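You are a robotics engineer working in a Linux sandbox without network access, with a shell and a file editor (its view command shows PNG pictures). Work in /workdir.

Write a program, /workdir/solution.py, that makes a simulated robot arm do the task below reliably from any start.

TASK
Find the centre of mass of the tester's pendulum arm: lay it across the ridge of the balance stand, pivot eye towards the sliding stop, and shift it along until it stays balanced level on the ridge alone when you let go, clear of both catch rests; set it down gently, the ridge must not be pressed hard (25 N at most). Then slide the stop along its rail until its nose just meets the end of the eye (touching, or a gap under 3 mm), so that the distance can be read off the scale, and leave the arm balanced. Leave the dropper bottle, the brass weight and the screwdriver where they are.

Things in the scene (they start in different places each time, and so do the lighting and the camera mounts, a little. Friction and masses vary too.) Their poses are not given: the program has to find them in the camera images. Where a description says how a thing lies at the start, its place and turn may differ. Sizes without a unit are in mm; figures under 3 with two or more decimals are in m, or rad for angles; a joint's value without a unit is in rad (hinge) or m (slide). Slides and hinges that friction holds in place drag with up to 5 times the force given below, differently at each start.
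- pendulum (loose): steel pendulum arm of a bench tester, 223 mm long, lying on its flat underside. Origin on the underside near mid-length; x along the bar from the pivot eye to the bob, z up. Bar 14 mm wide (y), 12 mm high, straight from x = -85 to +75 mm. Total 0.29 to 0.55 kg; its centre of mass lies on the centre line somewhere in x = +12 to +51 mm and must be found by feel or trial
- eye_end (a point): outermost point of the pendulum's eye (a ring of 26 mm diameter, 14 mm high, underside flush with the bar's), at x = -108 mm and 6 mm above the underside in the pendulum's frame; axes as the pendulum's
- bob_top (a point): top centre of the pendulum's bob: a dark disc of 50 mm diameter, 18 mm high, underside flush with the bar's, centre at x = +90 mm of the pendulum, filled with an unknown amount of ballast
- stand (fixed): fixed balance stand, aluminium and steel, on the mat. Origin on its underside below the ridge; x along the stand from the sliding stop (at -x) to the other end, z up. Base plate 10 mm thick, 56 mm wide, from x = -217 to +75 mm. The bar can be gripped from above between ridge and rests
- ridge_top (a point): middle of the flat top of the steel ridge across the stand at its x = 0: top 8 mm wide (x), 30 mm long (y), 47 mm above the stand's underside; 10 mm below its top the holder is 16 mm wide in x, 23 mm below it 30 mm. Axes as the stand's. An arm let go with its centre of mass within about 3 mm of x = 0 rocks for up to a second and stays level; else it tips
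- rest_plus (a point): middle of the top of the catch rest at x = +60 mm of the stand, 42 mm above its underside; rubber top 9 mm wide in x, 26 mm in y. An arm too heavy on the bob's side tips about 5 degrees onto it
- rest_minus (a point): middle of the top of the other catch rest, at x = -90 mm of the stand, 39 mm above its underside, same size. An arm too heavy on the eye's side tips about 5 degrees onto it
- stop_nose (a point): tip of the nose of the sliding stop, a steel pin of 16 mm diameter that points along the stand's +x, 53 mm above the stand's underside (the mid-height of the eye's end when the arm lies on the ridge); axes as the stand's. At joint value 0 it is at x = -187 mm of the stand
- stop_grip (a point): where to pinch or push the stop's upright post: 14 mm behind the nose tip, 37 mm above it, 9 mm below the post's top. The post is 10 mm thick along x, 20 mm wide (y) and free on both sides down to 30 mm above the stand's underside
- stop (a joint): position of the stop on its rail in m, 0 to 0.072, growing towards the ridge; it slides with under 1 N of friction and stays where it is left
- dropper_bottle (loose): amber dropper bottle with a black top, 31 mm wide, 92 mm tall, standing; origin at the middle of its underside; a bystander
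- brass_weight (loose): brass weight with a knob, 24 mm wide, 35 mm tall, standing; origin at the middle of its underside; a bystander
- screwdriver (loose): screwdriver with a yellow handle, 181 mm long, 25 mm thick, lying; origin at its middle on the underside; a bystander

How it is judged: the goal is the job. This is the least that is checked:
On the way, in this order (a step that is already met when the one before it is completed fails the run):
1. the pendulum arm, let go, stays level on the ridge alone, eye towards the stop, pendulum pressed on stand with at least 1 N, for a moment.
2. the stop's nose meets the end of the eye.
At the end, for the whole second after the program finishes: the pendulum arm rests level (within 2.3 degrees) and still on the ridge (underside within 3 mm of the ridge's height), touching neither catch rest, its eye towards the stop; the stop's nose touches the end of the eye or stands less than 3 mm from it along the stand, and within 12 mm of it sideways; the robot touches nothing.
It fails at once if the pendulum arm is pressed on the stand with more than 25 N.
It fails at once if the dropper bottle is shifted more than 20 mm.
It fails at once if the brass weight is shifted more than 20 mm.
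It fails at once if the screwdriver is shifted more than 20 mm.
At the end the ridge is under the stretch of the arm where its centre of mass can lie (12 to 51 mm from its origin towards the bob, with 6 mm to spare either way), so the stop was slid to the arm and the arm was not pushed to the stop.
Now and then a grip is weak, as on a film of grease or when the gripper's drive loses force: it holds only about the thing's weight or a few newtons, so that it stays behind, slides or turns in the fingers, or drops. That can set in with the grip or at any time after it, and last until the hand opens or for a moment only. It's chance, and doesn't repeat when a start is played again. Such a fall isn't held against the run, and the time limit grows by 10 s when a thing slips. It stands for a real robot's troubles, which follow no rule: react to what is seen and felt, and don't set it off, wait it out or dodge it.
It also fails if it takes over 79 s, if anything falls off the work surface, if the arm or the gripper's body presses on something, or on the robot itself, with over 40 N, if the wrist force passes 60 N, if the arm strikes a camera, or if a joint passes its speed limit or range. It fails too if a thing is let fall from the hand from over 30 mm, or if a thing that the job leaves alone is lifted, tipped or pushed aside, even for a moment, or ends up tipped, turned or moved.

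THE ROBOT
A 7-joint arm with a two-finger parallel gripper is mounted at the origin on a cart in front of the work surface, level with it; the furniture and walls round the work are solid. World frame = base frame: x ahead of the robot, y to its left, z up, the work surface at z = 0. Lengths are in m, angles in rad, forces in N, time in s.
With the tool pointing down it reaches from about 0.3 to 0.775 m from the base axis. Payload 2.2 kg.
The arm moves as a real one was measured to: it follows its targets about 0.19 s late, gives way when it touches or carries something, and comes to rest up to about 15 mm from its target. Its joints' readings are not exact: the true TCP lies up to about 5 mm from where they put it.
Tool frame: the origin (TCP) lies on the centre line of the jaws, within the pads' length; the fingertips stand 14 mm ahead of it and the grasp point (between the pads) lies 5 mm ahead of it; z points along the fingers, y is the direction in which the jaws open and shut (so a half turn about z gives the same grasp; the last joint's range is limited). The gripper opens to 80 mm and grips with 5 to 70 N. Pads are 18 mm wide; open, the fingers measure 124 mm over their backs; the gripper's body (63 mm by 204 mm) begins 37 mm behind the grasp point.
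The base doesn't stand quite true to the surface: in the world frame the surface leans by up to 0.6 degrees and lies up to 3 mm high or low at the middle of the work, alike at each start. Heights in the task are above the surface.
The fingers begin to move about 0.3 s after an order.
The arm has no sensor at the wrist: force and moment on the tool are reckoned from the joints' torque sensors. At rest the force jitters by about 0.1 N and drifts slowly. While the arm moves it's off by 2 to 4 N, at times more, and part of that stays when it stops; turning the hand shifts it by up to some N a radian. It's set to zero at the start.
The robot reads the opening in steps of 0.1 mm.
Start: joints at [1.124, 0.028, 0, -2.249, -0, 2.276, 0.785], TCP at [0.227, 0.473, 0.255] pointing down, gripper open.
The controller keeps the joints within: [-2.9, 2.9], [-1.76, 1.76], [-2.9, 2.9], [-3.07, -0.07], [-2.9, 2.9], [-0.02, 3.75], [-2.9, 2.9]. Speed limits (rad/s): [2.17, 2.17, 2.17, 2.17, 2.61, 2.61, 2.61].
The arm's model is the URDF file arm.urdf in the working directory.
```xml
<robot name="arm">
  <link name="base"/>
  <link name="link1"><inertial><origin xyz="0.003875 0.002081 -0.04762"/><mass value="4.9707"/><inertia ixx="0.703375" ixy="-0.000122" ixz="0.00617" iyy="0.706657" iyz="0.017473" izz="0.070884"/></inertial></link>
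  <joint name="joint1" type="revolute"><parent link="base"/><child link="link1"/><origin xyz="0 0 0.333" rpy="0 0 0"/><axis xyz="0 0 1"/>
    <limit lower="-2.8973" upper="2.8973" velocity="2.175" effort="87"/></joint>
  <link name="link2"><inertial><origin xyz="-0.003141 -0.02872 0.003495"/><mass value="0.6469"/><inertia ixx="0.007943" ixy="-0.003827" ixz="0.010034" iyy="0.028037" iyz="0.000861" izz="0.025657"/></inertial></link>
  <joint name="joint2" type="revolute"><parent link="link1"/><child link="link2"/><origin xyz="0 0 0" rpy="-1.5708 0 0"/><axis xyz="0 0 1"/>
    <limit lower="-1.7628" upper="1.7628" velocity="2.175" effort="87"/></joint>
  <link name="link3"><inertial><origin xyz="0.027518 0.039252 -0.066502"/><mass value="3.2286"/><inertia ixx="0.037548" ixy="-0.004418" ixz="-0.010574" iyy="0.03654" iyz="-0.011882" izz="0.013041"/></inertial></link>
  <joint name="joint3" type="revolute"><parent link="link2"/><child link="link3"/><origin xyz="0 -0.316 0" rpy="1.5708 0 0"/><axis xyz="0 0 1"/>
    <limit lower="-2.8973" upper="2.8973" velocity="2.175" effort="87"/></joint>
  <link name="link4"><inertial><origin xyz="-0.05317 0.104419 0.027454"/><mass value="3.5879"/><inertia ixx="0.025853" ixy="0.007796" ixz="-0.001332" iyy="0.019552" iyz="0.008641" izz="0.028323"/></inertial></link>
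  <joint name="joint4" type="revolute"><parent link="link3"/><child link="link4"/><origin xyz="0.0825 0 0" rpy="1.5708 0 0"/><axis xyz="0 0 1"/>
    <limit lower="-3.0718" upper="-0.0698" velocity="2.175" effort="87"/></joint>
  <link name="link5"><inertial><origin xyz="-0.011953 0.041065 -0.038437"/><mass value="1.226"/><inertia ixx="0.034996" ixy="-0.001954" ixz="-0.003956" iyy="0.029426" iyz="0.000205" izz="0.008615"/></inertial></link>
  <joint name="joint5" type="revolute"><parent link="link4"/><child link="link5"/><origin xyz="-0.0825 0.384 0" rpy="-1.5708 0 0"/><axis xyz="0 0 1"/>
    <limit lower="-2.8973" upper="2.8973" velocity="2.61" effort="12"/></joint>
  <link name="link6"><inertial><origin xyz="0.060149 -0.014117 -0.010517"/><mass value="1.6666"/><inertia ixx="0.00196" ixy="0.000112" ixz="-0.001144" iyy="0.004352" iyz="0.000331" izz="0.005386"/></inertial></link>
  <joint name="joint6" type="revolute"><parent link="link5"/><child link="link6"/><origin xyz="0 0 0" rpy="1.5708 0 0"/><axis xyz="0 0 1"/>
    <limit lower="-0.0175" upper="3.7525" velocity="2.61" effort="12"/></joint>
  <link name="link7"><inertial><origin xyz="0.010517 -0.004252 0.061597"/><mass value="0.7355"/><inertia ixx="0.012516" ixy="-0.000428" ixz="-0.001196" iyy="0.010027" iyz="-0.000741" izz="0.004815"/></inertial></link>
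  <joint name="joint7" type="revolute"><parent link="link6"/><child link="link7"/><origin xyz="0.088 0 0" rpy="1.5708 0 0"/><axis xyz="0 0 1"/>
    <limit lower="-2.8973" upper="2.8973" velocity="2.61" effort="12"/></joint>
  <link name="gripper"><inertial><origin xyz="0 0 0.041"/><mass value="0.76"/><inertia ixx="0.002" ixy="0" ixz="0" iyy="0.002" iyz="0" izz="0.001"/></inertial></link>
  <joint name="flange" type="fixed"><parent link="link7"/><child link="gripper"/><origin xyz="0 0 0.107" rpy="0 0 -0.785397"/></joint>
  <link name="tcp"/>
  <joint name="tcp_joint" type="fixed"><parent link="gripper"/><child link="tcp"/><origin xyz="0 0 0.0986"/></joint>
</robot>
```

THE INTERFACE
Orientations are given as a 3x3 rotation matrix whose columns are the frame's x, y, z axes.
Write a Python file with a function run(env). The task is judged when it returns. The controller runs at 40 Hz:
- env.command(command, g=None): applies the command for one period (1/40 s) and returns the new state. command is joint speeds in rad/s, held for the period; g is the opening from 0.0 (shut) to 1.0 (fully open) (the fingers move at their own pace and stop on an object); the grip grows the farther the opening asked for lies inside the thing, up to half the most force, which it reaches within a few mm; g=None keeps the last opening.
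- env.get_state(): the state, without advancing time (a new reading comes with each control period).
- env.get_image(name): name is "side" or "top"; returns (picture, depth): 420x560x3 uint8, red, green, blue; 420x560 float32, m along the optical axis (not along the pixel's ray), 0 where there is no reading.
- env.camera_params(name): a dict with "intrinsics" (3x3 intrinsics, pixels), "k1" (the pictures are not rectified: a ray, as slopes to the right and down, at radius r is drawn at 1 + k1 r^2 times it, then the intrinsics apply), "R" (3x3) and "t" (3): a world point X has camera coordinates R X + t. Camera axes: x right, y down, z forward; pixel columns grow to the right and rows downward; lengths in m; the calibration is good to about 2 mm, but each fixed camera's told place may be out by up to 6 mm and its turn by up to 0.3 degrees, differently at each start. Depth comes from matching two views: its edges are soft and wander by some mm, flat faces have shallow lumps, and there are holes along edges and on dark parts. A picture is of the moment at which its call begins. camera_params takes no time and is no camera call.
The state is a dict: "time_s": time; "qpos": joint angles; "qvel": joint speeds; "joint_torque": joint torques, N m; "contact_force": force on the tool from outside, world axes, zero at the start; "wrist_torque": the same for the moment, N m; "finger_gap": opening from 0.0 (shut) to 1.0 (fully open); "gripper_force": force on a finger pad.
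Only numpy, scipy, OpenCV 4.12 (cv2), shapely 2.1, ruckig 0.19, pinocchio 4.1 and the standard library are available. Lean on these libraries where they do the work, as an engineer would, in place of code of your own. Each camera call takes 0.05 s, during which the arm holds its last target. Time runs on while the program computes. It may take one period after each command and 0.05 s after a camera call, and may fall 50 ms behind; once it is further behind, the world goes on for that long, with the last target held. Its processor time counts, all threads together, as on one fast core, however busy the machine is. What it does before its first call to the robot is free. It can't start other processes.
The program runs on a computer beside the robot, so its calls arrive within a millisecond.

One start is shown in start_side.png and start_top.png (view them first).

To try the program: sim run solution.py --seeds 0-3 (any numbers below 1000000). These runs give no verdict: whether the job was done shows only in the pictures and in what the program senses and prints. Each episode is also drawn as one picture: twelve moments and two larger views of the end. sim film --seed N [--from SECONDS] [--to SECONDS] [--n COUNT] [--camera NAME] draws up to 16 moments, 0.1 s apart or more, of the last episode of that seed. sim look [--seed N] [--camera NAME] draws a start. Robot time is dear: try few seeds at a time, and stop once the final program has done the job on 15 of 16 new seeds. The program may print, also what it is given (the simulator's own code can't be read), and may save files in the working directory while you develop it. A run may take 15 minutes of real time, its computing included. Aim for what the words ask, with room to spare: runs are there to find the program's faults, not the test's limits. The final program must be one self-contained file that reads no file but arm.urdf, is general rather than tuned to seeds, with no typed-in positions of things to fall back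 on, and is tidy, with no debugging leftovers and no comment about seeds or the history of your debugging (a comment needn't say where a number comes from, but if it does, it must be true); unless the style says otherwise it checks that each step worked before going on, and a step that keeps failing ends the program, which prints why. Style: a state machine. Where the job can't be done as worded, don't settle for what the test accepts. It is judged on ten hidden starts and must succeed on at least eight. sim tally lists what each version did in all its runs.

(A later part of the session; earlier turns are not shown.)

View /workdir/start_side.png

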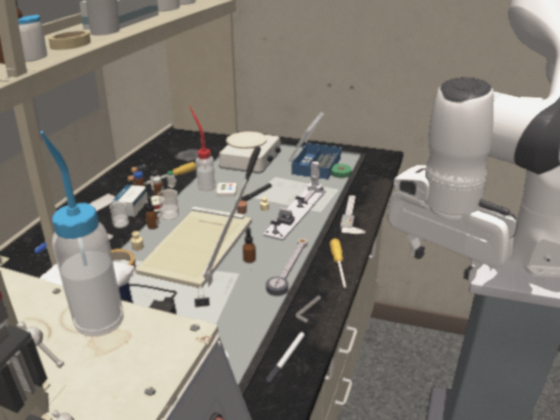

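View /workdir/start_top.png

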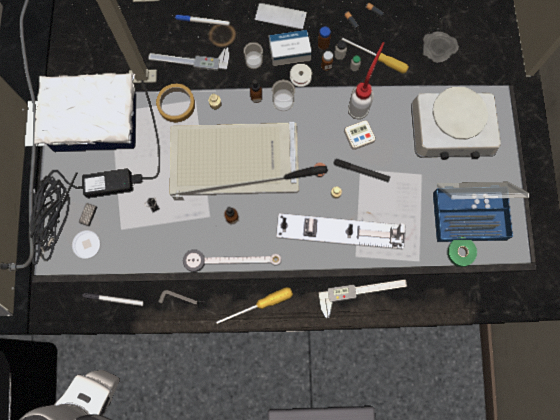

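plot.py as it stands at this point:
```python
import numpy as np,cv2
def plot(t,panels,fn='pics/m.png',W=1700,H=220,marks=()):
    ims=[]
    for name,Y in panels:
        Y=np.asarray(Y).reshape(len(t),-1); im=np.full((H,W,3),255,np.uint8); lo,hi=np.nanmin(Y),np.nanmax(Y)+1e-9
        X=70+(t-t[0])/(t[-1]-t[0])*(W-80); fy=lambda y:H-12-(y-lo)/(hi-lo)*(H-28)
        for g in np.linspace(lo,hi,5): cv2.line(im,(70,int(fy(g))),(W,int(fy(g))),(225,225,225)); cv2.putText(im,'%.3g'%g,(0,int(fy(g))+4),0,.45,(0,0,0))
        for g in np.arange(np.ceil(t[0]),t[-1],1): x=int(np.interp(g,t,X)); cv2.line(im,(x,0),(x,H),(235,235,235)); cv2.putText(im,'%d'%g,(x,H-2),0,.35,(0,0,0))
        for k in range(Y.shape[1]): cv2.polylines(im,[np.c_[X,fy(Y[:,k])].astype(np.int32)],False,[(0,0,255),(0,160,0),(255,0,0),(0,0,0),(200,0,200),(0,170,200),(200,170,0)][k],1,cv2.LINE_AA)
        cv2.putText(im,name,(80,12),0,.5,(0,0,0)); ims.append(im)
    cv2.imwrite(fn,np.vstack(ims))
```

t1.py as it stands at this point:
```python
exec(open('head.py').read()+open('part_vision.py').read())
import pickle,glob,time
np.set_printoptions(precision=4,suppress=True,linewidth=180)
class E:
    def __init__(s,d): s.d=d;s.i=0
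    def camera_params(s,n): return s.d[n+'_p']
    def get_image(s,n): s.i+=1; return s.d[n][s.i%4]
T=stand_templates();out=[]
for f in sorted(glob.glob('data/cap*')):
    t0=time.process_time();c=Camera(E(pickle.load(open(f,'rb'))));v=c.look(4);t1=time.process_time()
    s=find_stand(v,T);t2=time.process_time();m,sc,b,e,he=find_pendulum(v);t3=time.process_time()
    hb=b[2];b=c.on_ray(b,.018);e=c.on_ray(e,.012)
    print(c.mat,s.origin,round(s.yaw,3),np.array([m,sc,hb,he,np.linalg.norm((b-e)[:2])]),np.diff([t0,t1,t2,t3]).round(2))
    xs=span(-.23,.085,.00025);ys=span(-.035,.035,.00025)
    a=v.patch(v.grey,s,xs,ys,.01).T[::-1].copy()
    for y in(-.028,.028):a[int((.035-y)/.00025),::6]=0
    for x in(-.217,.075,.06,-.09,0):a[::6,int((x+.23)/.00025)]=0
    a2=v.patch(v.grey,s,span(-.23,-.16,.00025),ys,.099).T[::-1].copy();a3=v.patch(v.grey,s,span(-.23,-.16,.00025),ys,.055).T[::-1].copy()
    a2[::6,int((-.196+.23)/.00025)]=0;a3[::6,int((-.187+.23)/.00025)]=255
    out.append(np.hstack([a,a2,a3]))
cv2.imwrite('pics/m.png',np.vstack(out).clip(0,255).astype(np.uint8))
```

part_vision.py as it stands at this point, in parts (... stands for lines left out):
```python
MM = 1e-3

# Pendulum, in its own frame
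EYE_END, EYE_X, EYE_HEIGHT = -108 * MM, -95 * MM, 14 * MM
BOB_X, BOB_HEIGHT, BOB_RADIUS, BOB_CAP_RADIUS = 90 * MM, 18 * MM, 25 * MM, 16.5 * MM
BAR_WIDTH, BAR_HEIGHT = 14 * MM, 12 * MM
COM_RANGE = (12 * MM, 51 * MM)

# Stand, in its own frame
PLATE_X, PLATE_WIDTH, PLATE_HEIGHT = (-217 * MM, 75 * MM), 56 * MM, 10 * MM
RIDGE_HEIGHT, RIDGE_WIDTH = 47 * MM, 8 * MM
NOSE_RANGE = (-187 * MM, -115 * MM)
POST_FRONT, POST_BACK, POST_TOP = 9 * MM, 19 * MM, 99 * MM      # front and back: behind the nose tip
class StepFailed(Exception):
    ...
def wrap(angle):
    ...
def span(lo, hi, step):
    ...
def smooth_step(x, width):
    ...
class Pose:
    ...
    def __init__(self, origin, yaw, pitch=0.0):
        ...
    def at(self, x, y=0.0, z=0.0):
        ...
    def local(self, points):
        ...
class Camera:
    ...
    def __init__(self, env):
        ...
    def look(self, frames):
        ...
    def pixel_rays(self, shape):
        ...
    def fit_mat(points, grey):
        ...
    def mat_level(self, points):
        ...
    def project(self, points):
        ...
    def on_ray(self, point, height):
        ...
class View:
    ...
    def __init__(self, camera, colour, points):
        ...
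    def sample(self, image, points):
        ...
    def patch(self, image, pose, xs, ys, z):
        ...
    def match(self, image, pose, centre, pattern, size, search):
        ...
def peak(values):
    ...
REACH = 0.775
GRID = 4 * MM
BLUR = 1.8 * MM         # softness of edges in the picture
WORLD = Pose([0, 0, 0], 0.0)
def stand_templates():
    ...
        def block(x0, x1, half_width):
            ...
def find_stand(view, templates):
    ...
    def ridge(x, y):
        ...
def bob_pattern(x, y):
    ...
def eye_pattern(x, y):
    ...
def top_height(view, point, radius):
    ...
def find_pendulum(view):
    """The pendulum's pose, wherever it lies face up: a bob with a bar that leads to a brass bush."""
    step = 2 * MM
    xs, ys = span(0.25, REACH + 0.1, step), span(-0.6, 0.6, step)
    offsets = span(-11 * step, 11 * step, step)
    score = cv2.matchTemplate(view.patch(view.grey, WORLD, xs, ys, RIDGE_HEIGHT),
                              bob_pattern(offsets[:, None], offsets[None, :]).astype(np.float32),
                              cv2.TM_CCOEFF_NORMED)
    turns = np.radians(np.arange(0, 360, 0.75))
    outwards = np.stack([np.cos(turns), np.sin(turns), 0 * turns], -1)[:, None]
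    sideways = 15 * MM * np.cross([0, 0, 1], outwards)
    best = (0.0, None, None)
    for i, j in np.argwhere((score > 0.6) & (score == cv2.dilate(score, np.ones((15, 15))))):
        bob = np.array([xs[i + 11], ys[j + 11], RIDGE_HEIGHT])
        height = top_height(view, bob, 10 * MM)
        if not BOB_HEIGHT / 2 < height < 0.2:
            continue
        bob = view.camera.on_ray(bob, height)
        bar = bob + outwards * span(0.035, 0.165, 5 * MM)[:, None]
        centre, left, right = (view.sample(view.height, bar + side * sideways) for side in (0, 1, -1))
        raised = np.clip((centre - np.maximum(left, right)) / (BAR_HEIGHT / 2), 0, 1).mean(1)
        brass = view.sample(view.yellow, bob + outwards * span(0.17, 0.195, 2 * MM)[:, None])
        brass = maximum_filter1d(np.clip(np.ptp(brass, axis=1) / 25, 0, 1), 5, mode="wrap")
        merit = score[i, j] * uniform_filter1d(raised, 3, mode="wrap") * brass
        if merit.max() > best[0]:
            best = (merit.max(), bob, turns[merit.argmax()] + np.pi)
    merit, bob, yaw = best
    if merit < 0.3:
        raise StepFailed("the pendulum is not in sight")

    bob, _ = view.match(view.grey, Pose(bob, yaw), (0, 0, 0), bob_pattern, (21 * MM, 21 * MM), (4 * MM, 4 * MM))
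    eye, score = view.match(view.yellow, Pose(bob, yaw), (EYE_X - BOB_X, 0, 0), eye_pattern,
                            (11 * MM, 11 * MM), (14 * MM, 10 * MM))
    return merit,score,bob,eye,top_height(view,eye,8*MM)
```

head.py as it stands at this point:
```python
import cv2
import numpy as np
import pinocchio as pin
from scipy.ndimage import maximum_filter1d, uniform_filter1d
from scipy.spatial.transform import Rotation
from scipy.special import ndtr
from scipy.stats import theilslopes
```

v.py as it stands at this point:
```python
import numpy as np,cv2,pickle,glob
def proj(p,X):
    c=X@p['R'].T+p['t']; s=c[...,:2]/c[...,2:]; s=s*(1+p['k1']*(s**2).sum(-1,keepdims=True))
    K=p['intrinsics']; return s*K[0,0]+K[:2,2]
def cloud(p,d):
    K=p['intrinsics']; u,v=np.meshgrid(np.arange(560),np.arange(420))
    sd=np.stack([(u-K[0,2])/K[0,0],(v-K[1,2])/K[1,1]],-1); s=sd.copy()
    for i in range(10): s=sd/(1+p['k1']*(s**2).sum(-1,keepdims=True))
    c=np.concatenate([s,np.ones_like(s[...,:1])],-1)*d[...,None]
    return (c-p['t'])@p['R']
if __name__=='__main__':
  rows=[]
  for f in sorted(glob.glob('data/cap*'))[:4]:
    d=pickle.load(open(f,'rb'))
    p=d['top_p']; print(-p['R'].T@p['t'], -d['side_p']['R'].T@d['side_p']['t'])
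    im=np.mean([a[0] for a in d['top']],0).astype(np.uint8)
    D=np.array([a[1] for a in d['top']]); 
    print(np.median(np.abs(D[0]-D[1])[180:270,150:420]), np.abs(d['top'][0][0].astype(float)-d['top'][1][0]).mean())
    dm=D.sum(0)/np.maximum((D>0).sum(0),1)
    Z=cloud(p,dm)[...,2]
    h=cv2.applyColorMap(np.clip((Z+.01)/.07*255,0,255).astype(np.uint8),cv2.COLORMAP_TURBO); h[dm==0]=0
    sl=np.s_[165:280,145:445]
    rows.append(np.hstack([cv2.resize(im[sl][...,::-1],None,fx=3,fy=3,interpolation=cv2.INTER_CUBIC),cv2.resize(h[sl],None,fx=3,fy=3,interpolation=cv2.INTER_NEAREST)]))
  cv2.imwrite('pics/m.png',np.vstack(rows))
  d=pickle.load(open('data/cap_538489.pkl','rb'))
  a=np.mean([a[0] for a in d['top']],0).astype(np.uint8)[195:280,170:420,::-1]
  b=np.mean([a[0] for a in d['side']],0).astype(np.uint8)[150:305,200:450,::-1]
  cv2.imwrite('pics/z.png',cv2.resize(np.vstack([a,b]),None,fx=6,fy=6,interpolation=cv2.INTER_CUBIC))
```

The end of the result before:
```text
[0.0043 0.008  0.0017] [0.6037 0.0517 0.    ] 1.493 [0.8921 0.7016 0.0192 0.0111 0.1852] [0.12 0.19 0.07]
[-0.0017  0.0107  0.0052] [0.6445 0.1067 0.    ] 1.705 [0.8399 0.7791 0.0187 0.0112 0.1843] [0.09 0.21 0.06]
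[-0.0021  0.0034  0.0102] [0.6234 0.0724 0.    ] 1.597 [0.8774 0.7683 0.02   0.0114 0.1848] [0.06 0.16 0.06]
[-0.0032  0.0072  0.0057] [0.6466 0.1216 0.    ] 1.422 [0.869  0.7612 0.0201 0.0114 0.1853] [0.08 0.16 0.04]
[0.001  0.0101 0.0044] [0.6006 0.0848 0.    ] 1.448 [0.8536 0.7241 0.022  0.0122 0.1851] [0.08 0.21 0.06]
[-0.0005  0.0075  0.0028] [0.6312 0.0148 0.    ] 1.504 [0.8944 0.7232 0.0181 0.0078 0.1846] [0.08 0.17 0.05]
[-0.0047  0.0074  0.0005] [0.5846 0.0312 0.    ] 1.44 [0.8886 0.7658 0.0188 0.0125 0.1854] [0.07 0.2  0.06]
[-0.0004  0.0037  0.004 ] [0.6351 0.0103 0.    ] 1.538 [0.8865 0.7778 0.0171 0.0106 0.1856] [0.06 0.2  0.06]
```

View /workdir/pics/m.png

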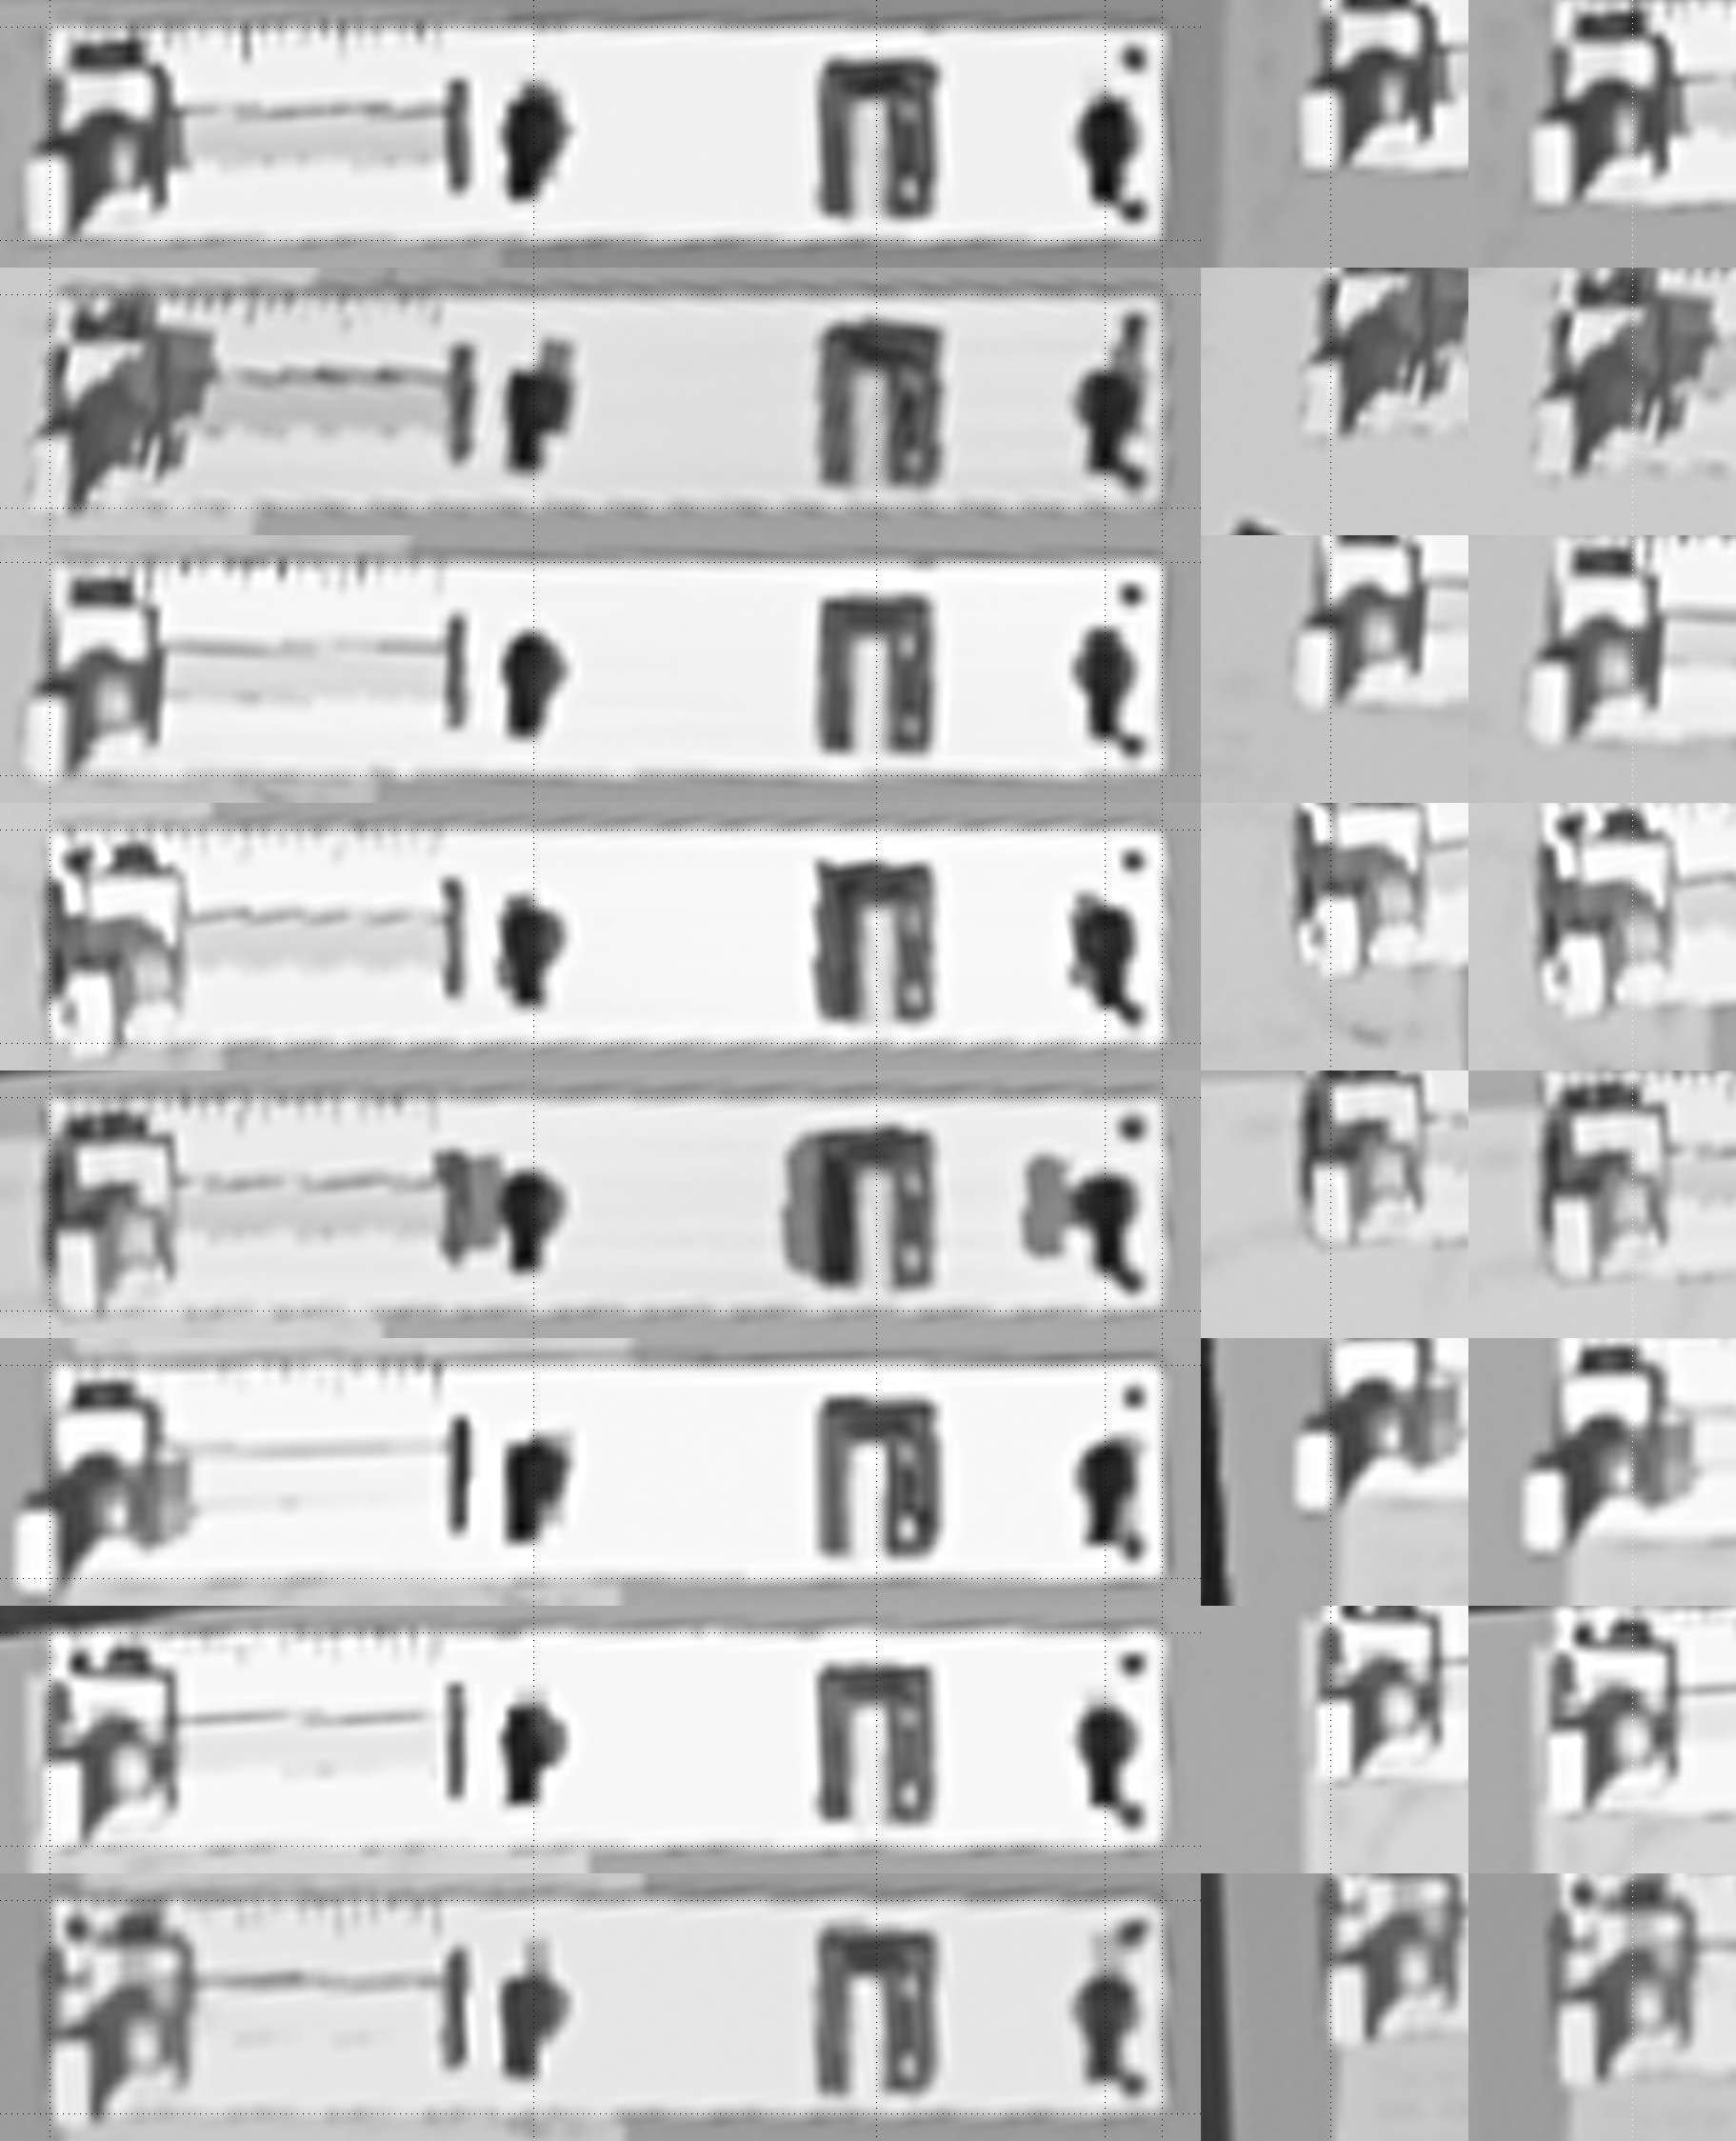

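```bash
cd /workdir; sed -i 's/^from scipy.ndimage/from ruckig import InputParameter, OutputParameter, Result, Ruckig, Synchronization\nfrom scipy.ndimage/' head.py
python - <<'E'
s=open('part_vision.py').read()
s=s.replace("    return merit,score,bob,eye,top_height(view,eye,8*MM)\n",'''    if score < 0.45:
        raise StepFailed("the pendulum's eye is not in sight")
    bob = view.camera.on_ray(bob, top_height(view, bob, 12 * MM))
    eye = view.camera.on_ray(eye, top_height(view, eye, 8 * MM))
    return bob, eye


def pose_from(camera, bob, eye, height, pitch):
    """The pendulum's pose from where its bob and eye are seen, given its origin's height and its pitch."""
    model = Pose([0, 0, height], 0.0, pitch)
    bob = camera.on_ray(bob, model.at(BOB_X, 0, BOB_HEIGHT)[2])
    eye = camera.on_ray(eye, model.at(EYE_X, 0, BUSH_HEIGHT)[2])
    yaw = np.arctan2(bob[1] - eye[1], bob[0] - eye[0])
    return Pose(Pose(bob, yaw, pitch).at(-BOB_X, 0, -BOB_HEIGHT), yaw, pitch)
''').replace("EYE_END, EYE_X, EYE_HEIGHT = -108 * MM, -95 * MM, 14 * MM","EYE_END, EYE_X, BUSH_HEIGHT = -108 * MM, -95 * MM, 12 * MM")
open('part_vision.py','w').write(s)
E
cat > part_arm.py <<'E'


# ---------------------------------------------------------------- moving the arm

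DT = 1 / 40
FULL_OPENING = 80 * MM
FINGERTIP = 14 * MM         # ahead of the TCP
PAD_WIDTH = 18 * MM
FORCE_LIMIT = 16.0

# The arm's own spring-like controller and its joint friction, fitted to logged motions
JOINT_STIFFNESS = np.array([56, 48, 60, 20, 35, 27, 15.0])
TOOL_STIFFNESS = np.array([265, 265, 265, 9, 9, 9.0])
JOINT_FRICTION = np.array([0.78, 0.97, 0.8, 0.53, 0.5, 0.8, 0.34])
ROTOR_INERTIA = 0.08
MAX_JOINT_SPEED = 1.8
FREE_JOINTS = [0, 1, 3, 4, 5, 6]        # joint 3 stays put, which keeps the elbow up


class Arm:
    """Servo for the hand. A hand pose is [x, y, z, yaw, pitch]: the fingertips' place in the camera's
    coordinates, the heading of the direction along the pads, and the pitch about the jaws' axis."""

    def __init__(self, env, model):
        self.env, self.model, self.data = env, model, model.createData()
        self.frame = model.getFrameId("tcp")
        self.state = env.get_state()
        self.slope = np.zeros(3)        # the mat's plane
        self.offset = np.zeros(3)       # from the camera's coordinates to the robot's
        self.opening = FULL_OPENING
        self.watch = None               # called in each period; may raise
        self.command = np.array(self.state["qpos"])
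        self.integral, self.direction = np.zeros(7), np.zeros(7)
        self.planner, self.plan, self.planned = Ruckig(5, DT), InputParameter(5), OutputParameter(5)
        self.plan.synchronization = Synchronization.Phase
        self.plan.max_acceleration = [0.9, 0.9, 0.9, 4, 3]
        self.plan.max_jerk = [6, 6, 6, 25, 20]
        self.halt()

    @property
    def time(self):
        return self.state["time_s"]

    @property
    def force(self):
        return np.asarray(self.state["contact_force"])

    @property
    def gap(self):
        return self.state["finger_gap"] * FULL_OPENING

    @property
    def goal(self):
        return np.array(self.plan.current_position)

    def forward(self, q):
        pin.framesForwardKinematics(self.model, self.data, q)
        return self.data.oMf[self.frame].translation.copy(), self.data.oMf[self.frame].rotation.copy()

    def jacobian(self, q):
        return pin.computeFrameJacobian(self.model, self.data, q, self.frame, pin.LOCAL_WORLD_ALIGNED)

    def hand(self, q=None):
        """The hand pose at given joint angles, or as measured."""
        tcp, R = self.forward(np.asarray(self.state["qpos"]) if q is None else q)
        tips = tcp + FINGERTIP * R[:, 2] - self.offset
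        tips[2] -= self.slope @ [tips[0], tips[1], 1]
        return np.r_[tips, np.arctan2(R[1, 0], R[0, 0]), np.arcsin(R[2, 0])]

    def inverse(self, hand, q):
        rotation = Pose(hand[:3], *hand[3:]).R * [1, -1, -1]
        place = hand[:3] + self.offset + [0, 0, self.slope @ [hand[0], hand[1], 1]] - FINGERTIP * rotation[:, 2]
        q = q.copy()
        for _ in range(30):
            tcp, R = self.forward(q)
            error = np.r_[place - tcp, pin.log3(rotation @ R.T)]
            if abs(error).max() < 1e-6:
                break
            q[FREE_JOINTS] += np.clip(np.linalg.solve(self.jacobian(q)[:, FREE_JOINTS], error), -0.3, 0.3)
        if (abs(error).max() > 1e-4 or (q < self.model.lowerPositionLimit + 0.05).any()
                or (q > self.model.upperPositionLimit - 0.05).any()):
            raise StepFailed("the hand cannot reach there")
        return q

    def halt(self):
        """Drop the motion under way and hold the hand where it is."""
        self.reference = self.expected = np.array(self.state["qpos"])
        self.delayed = [self.reference] * 4
        self.speed, self.expected_speed = np.zeros(7), np.zeros(7)
        self.plan.current_position = self.hand()
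        self.plan.current_velocity = self.plan.current_acceleration = np.zeros(5)

    def calibrate(self, offset, slope=None):
        """Change the map from camera to robot without moving the hand."""
        self.offset = np.array(offset)
        self.slope = self.slope if slope is None else slope
        self.plan.current_position = self.hand(self.reference)

    def tick(self, stiff=True):
        """One period towards the goal. The arm lags, so it is compared with a delayed copy of the reference;
        friction and inertia are fed forward. Unless stiff, it gives way and does not wind up."""
        q = np.asarray(self.state["qpos"])
        reference = self.inverse(self.goal, self.reference)
        speed = (reference - self.reference) / DT
        error, speed_error = self.expected - q, self.expected_speed - self.state["qvel"]
        self.delayed = self.delayed[1:] + [reference]
        self.expected_speed = 0.29 * (self.delayed[0] - self.expected) / DT
        self.expected = self.expected + self.expected_speed * DT
        self.direction = np.clip(self.direction + speed * DT / 4e-4, -1, 1)
        if stiff:
            self.integral += 5.0 * error * DT

        J = self.jacobian(q)
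        stiffness = np.diag(JOINT_STIFFNESS) + J.T @ (TOOL_STIFFNESS[:, None] * J)
        inertia = np.triu(pin.crba(self.model, self.data, q))
        inertia = inertia + np.triu(inertia, 1).T + ROTOR_INERTIA * np.eye(7)
        torque = (0.65 * JOINT_FRICTION * self.direction
                  + inertia @ (5.5 * speed_error + 0.7 * (speed - self.speed) / DT))
        wanted = (reference + 0.085 * speed + 1.1 * error + 0.04 * speed_error + self.integral
                  + np.linalg.solve(stiffness, torque))
        step = np.clip(wanted - self.command, -MAX_JOINT_SPEED * DT, MAX_JOINT_SPEED * DT)
        self.reference, self.speed, self.command = reference, speed, self.command + step
        self.state = self.env.command(step / DT, self.opening / FULL_OPENING)
        if np.linalg.norm(self.force) > FORCE_LIMIT:
            self.halt()
            raise StepFailed("the hand ran into something")
        if self.watch:
            self.watch()

    def wait(self, seconds, stiff=True):
        for _ in range(round(seconds / DT)):
            self.tick(stiff)

    def steps(self, target, speed):
        """Move in a straight line, yielding after each period."""
        target = np.array(target, float)
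        way = abs(target - self.goal)[:3]
        self.plan.target_position = target
        self.plan.max_velocity = [*[speed * max(way.max() / max(np.linalg.norm(way), 1e-9), 0.58)] * 3, 1.0, 0.8]
        result = Result.Working
        while result == Result.Working:
            result = self.planner.update(self.plan, self.planned)
            self.planned.pass_to_input(self.plan)
            self.tick()
            yield

    def move(self, target, speed=0.35, blend=0.0):
        """Move to a pose; with a blend, return that far short of it so that the next move rounds the corner."""
        for _ in self.steps(target, speed):
            if np.linalg.norm((self.goal - target) * [1, 1, 1, 0.1, 0.1]) < blend:
                return

    def settle(self, tolerance=0.7 * MM, longest=1.0):
        for _ in range(round(longest / DT)):
            self.tick()
            if (np.linalg.norm((self.hand() - self.goal)[:3]) < tolerance
                    and abs(self.expected_speed).max() < 0.01):
                return

    def touch_down(self, lowest, speed=14 * MM):
        """Sink until something holds the hand up; False if nothing does above `lowest`."""
        target = self.goal
        target[2] = lowest
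        forces = []
        for _ in self.steps(target, speed):
            forces.append(self.force[2])
            pressing = forces[-1] - np.median(forces[-24:])
            held_up = self.hand()[2] - self.hand(self.expected)[2]
            if (pressing > 2.0 and held_up > 1.5 * MM and abs(self.sinking()) < speed / 3) or pressing > 6.0:
                self.halt()
                return True
        return False

    def sinking(self):
        return -(self.jacobian(np.asarray(self.state["qpos"])) @ self.state["qvel"])[2]

    def set_fingers(self, opening, longest=1.5):
        """Order an opening and wait until the fingers have stopped."""
        self.opening = opening
        self.wait(0.35, stiff=False)
        gaps = [self.gap]
        for _ in range(round(longest / DT)):
            self.tick(stiff=False)
            gaps.append(self.gap)
            if len(gaps) > 4 and np.ptp(gaps[-4:]) < 0.15 * MM:
                return
E
cat > rec.py <<'E'
import pickle,os
class Rec:
    def __init__(s,env): s.e=env;s.L=[];s.I=[];s.p={n:env.camera_params(n) for n in('top','side')};s.t=0;s.cmd=0;s.extra=lambda:None
    def get_state(s): return s.e.get_state()
    def camera_params(s,n): return s.p[n]
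    def command(s,v,g=None):
        st=s.e.command(v,g);s.t=st['time_s'];s.L.append((st,np.array(v),g,s.extra()));return st
    def get_image(s,n):
        r=s.e.get_image(n);s.I.append((s.t,n,r[0],r[1]));return r
    def save(s,tag):
        fn='data/%s_%d.pkl'%(tag,int(abs(s.p['top']['t'][0])*1e7)%1000000);pickle.dump((s.p,s.L,s.I),open(fn,'wb'));print(fn)
E
cat > e2.py <<'E'
exec(open('head.py').read()+open('part_vision.py').read()+open('part_arm.py').read()+open('rec.py').read())
np.set_printoptions(precision=4,suppress=True,linewidth=180)
def run(env):
    T=stand_templates();M=pin.buildModelFromUrdf('arm.urdf');env=Rec(env)
    try: go(env,T,M)
    except Exception:
        import traceback;print(traceback.format_exc())
    env.save('e2')
def go(env,T,M):
    cam=Camera(env);v=cam.look(4);st=find_stand(v,T);b,e=find_pendulum(v);P=pose_from(cam,b,e,0,0)
    a=Arm(env,M);a.calibrate(np.zeros(3),cam.mat);env.extra=lambda:np.r_[a.hand(),a.hand(a.expected)]
    def look(n=3):
        env.get_image('side');return cam.look(n)
    H=lambda p,z,yaw,pi=0:np.r_[p[:2],z,yaw,pi]
    g=P.at(.0315);a.opening=.05
    a.move(H(g,.14,P.yaw),blend=.03);a.move(H(g,.016,P.yaw),.15);a.wait(.2)
    print('touch',a.touch_down(-.02),a.hand(),a.time);a.calibrate([0,0,a.hand()[2]])
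    a.move(H(g,.0025,P.yaw));a.settle();a.set_fingers(0);print('grip',a.gap,a.state['gripper_force'],a.time,a.hand())
    look();a.move(H(g,.12,P.yaw),.2);a.settle();look();a.wait(.5)
    r=st.at(0);a.move(H(r,.12,st.yaw),.2);a.settle();look()
    a.move(H(r,.06,st.yaw),.05);a.settle();look()
    print('touch',a.touch_down(.03),a.hand(),a.time);a.wait(.7,False);look();a.set_fingers(.03);a.wait(1,False);look()
    a.move(H(r,.13,st.yaw),.1,.01);a.opening=0;a.move(H(st.at(-.24),.13,st.yaw));a.settle();v=look();b,e=find_pendulum(v);print(st.local(b),st.local(e),a.time)
    a.move(H(st.at(-.235),.085,st.yaw),.1)
    for x in(-.2,-.19,-.18,-.17):
        a.move(H(st.at(x),.085,st.yaw),.02);a.settle();print(st.local(a.hand()[:3]),a.force);look(1)
        a.move(H(st.at(x-.04),.085,st.yaw),.1);a.settle();v=look()
        try: b,e=find_pendulum(v);print(st.local(b),st.local(e),a.time)
        except StepFailed as x:print(x)
E
sim run e2.py --seeds 1
cat > a3.py <<'E'
from plot import *; import pickle,sys
p,L,I=pickle.load(open(sys.argv[1],'rb'));t0,t1=(map(float,sys.argv[2:4]) if len(sys.argv)>2 else (0,999))
L=[l for l in L if t0<=l[0]['time_s']<=t1 and l[3] is not None];g=lambda k:np.array([l[0][k] for l in L]);t=g('time_s');h=np.array([l[3] for l in L])
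plot(t,[('err',np.clip((h[:,:3]-h[:,5:8])*1e3,-4,4)),('rerr mrad',np.clip((h[:,3:5]-h[:,8:10])*1e3,-20,20)),('z',np.clip(h[:,2],0,.14)*1e3),('F',g('contact_force')),('T',g('wrist_torque')),('grip',np.c_[g('finger_gap')*80,g('gripper_force')])])
E
python a3.py data/e2_455121.pkl
```

View /workdir/pics/m.png

```text
seed 1: ran (13.96 s, 0.13 s of it while the program computed)
  peaks (forces smoothed over 0.04 s; joint_speed as a share of its limit): {'wrist_N': 20.77, 'joint_speed': 0.36}
  printed:
    touch True [0.5994 0.3309 0.0018 1.3252 0.0006] 4.4083
    grip 0.013600000000000001 34.88330841064453 6.4583 [0.5995 0.3309 0.0025 1.3248 0.0004]
    Traceback (most recent call last):
      File "/workdir/e2.py", line 5, in run
        try: go(env,T,M)
             ~~^^^^^^^^^
      File "/workdir/e2.py", line 21, in go
        a.move(H(r,.06,st.yaw),.05);a.settle();look()
        ~~~~~~^^^^^^^^^^^^^^^^^^^^^
      File "<string>", line 433, in move
      File "<string>", line 428, in steps
      File "<string>", line 410, in tick
    program.StepFailed: the hand ran into something
    
    data/e2_455121.pkl
seed 1 drawn, picture: /workdir/pics/film_10_1.png
1 run
```

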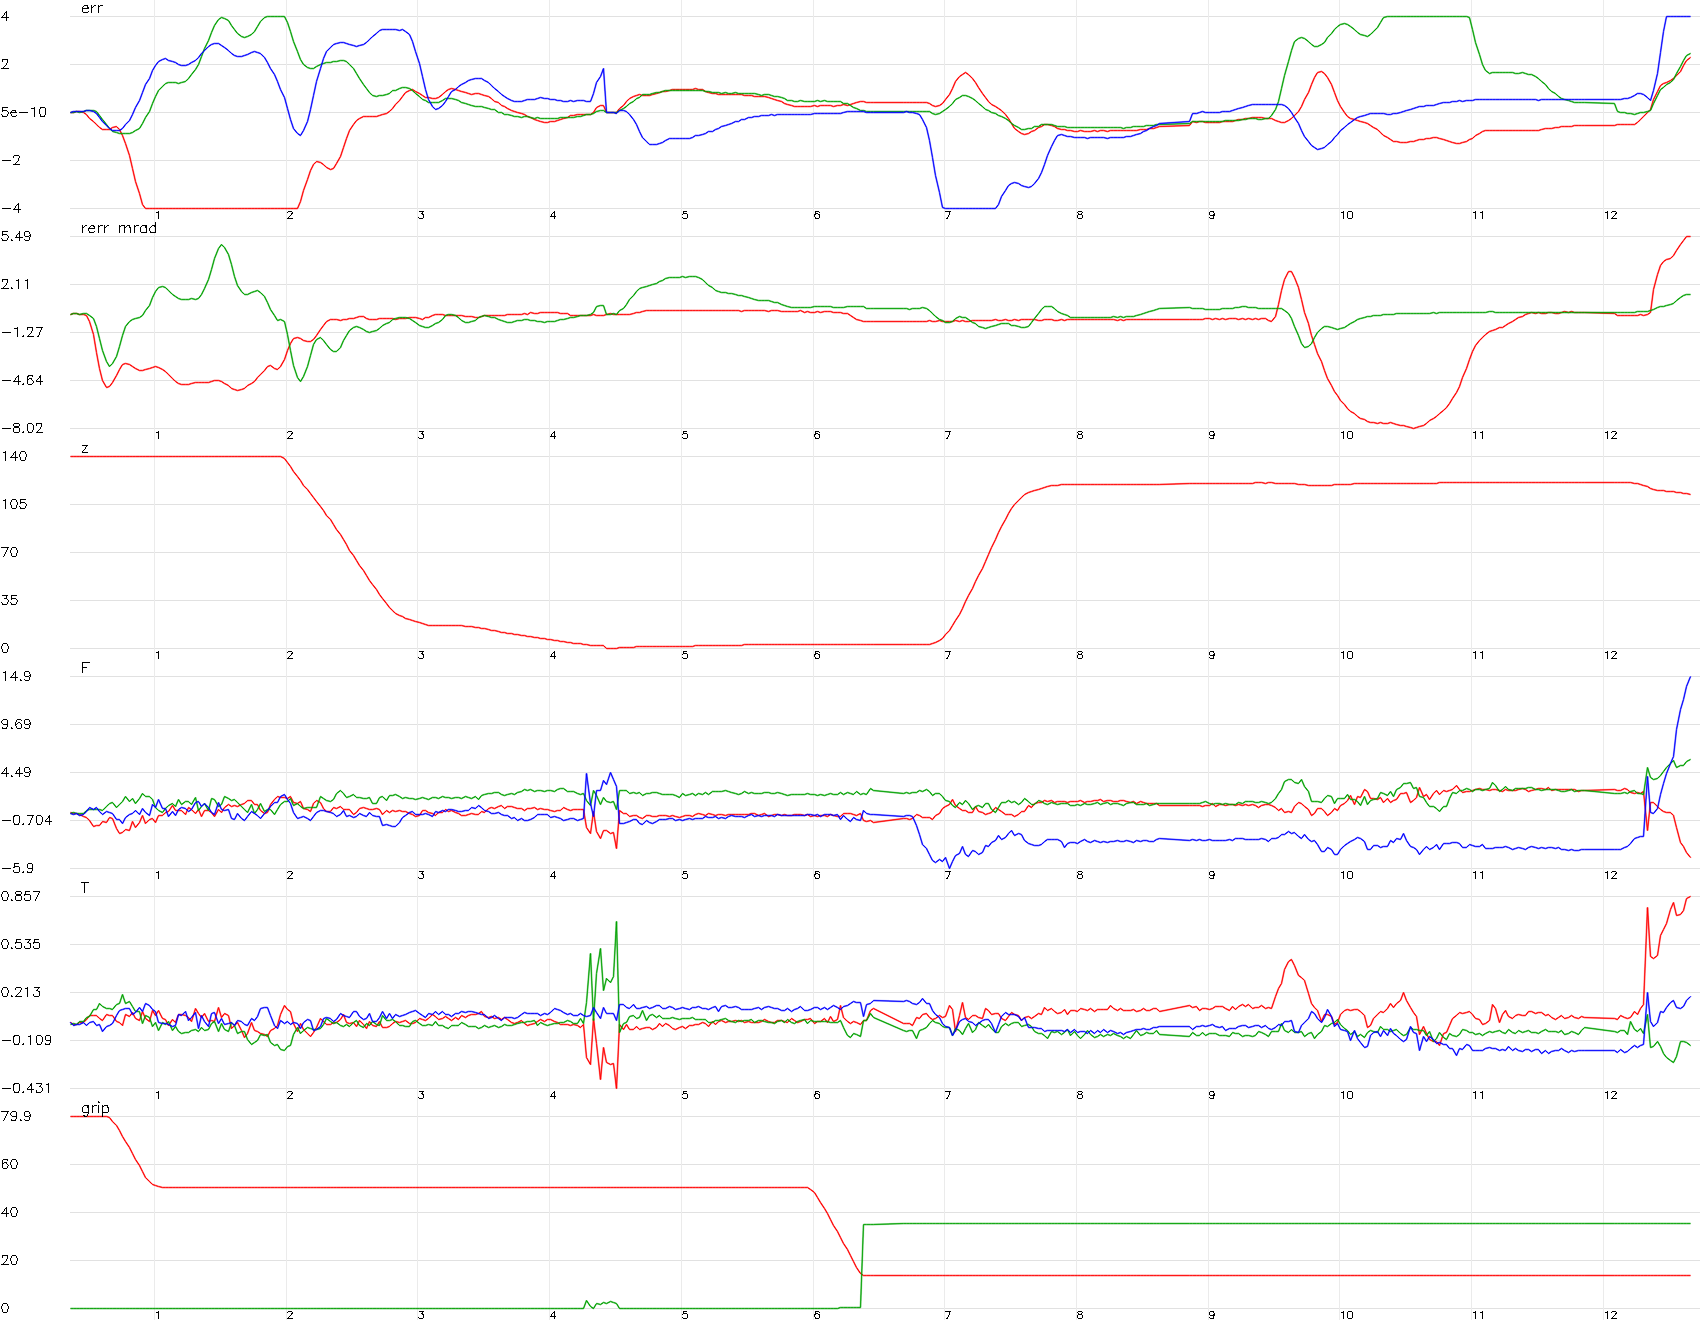

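View /workdir/pics/film_10_1.png

```bash
cd /workdir; cat > a4.py <<'E'
import pickle,sys,cv2,numpy as np
p,L,I=pickle.load(open(sys.argv[1],'rb'));rows=[];last=-1
S=[i for i,x in enumerate(I) if x[1]=='side']
S=[S[int(k)] for k in sys.argv[2:]] or S
for i in S:
    a=cv2.resize(I[i][2][90:320,150:430],None,fx=2.2,fy=2.2,interpolation=cv2.INTER_CUBIC);b=cv2.resize(I[i+1][2][90:320,100:460],None,fx=2.2,fy=2.2,interpolation=cv2.INTER_CUBIC)
    r=np.hstack([a,b])[...,::-1].copy();cv2.putText(r,'%.1f'%I[i][0],(5,20),0,.7,(0,0,255));rows.append(r)
cv2.imwrite('pics/z.png',np.vstack(rows))
E
python a4.py data/e2_455121.pkl
```

View /workdir/pics/z.png

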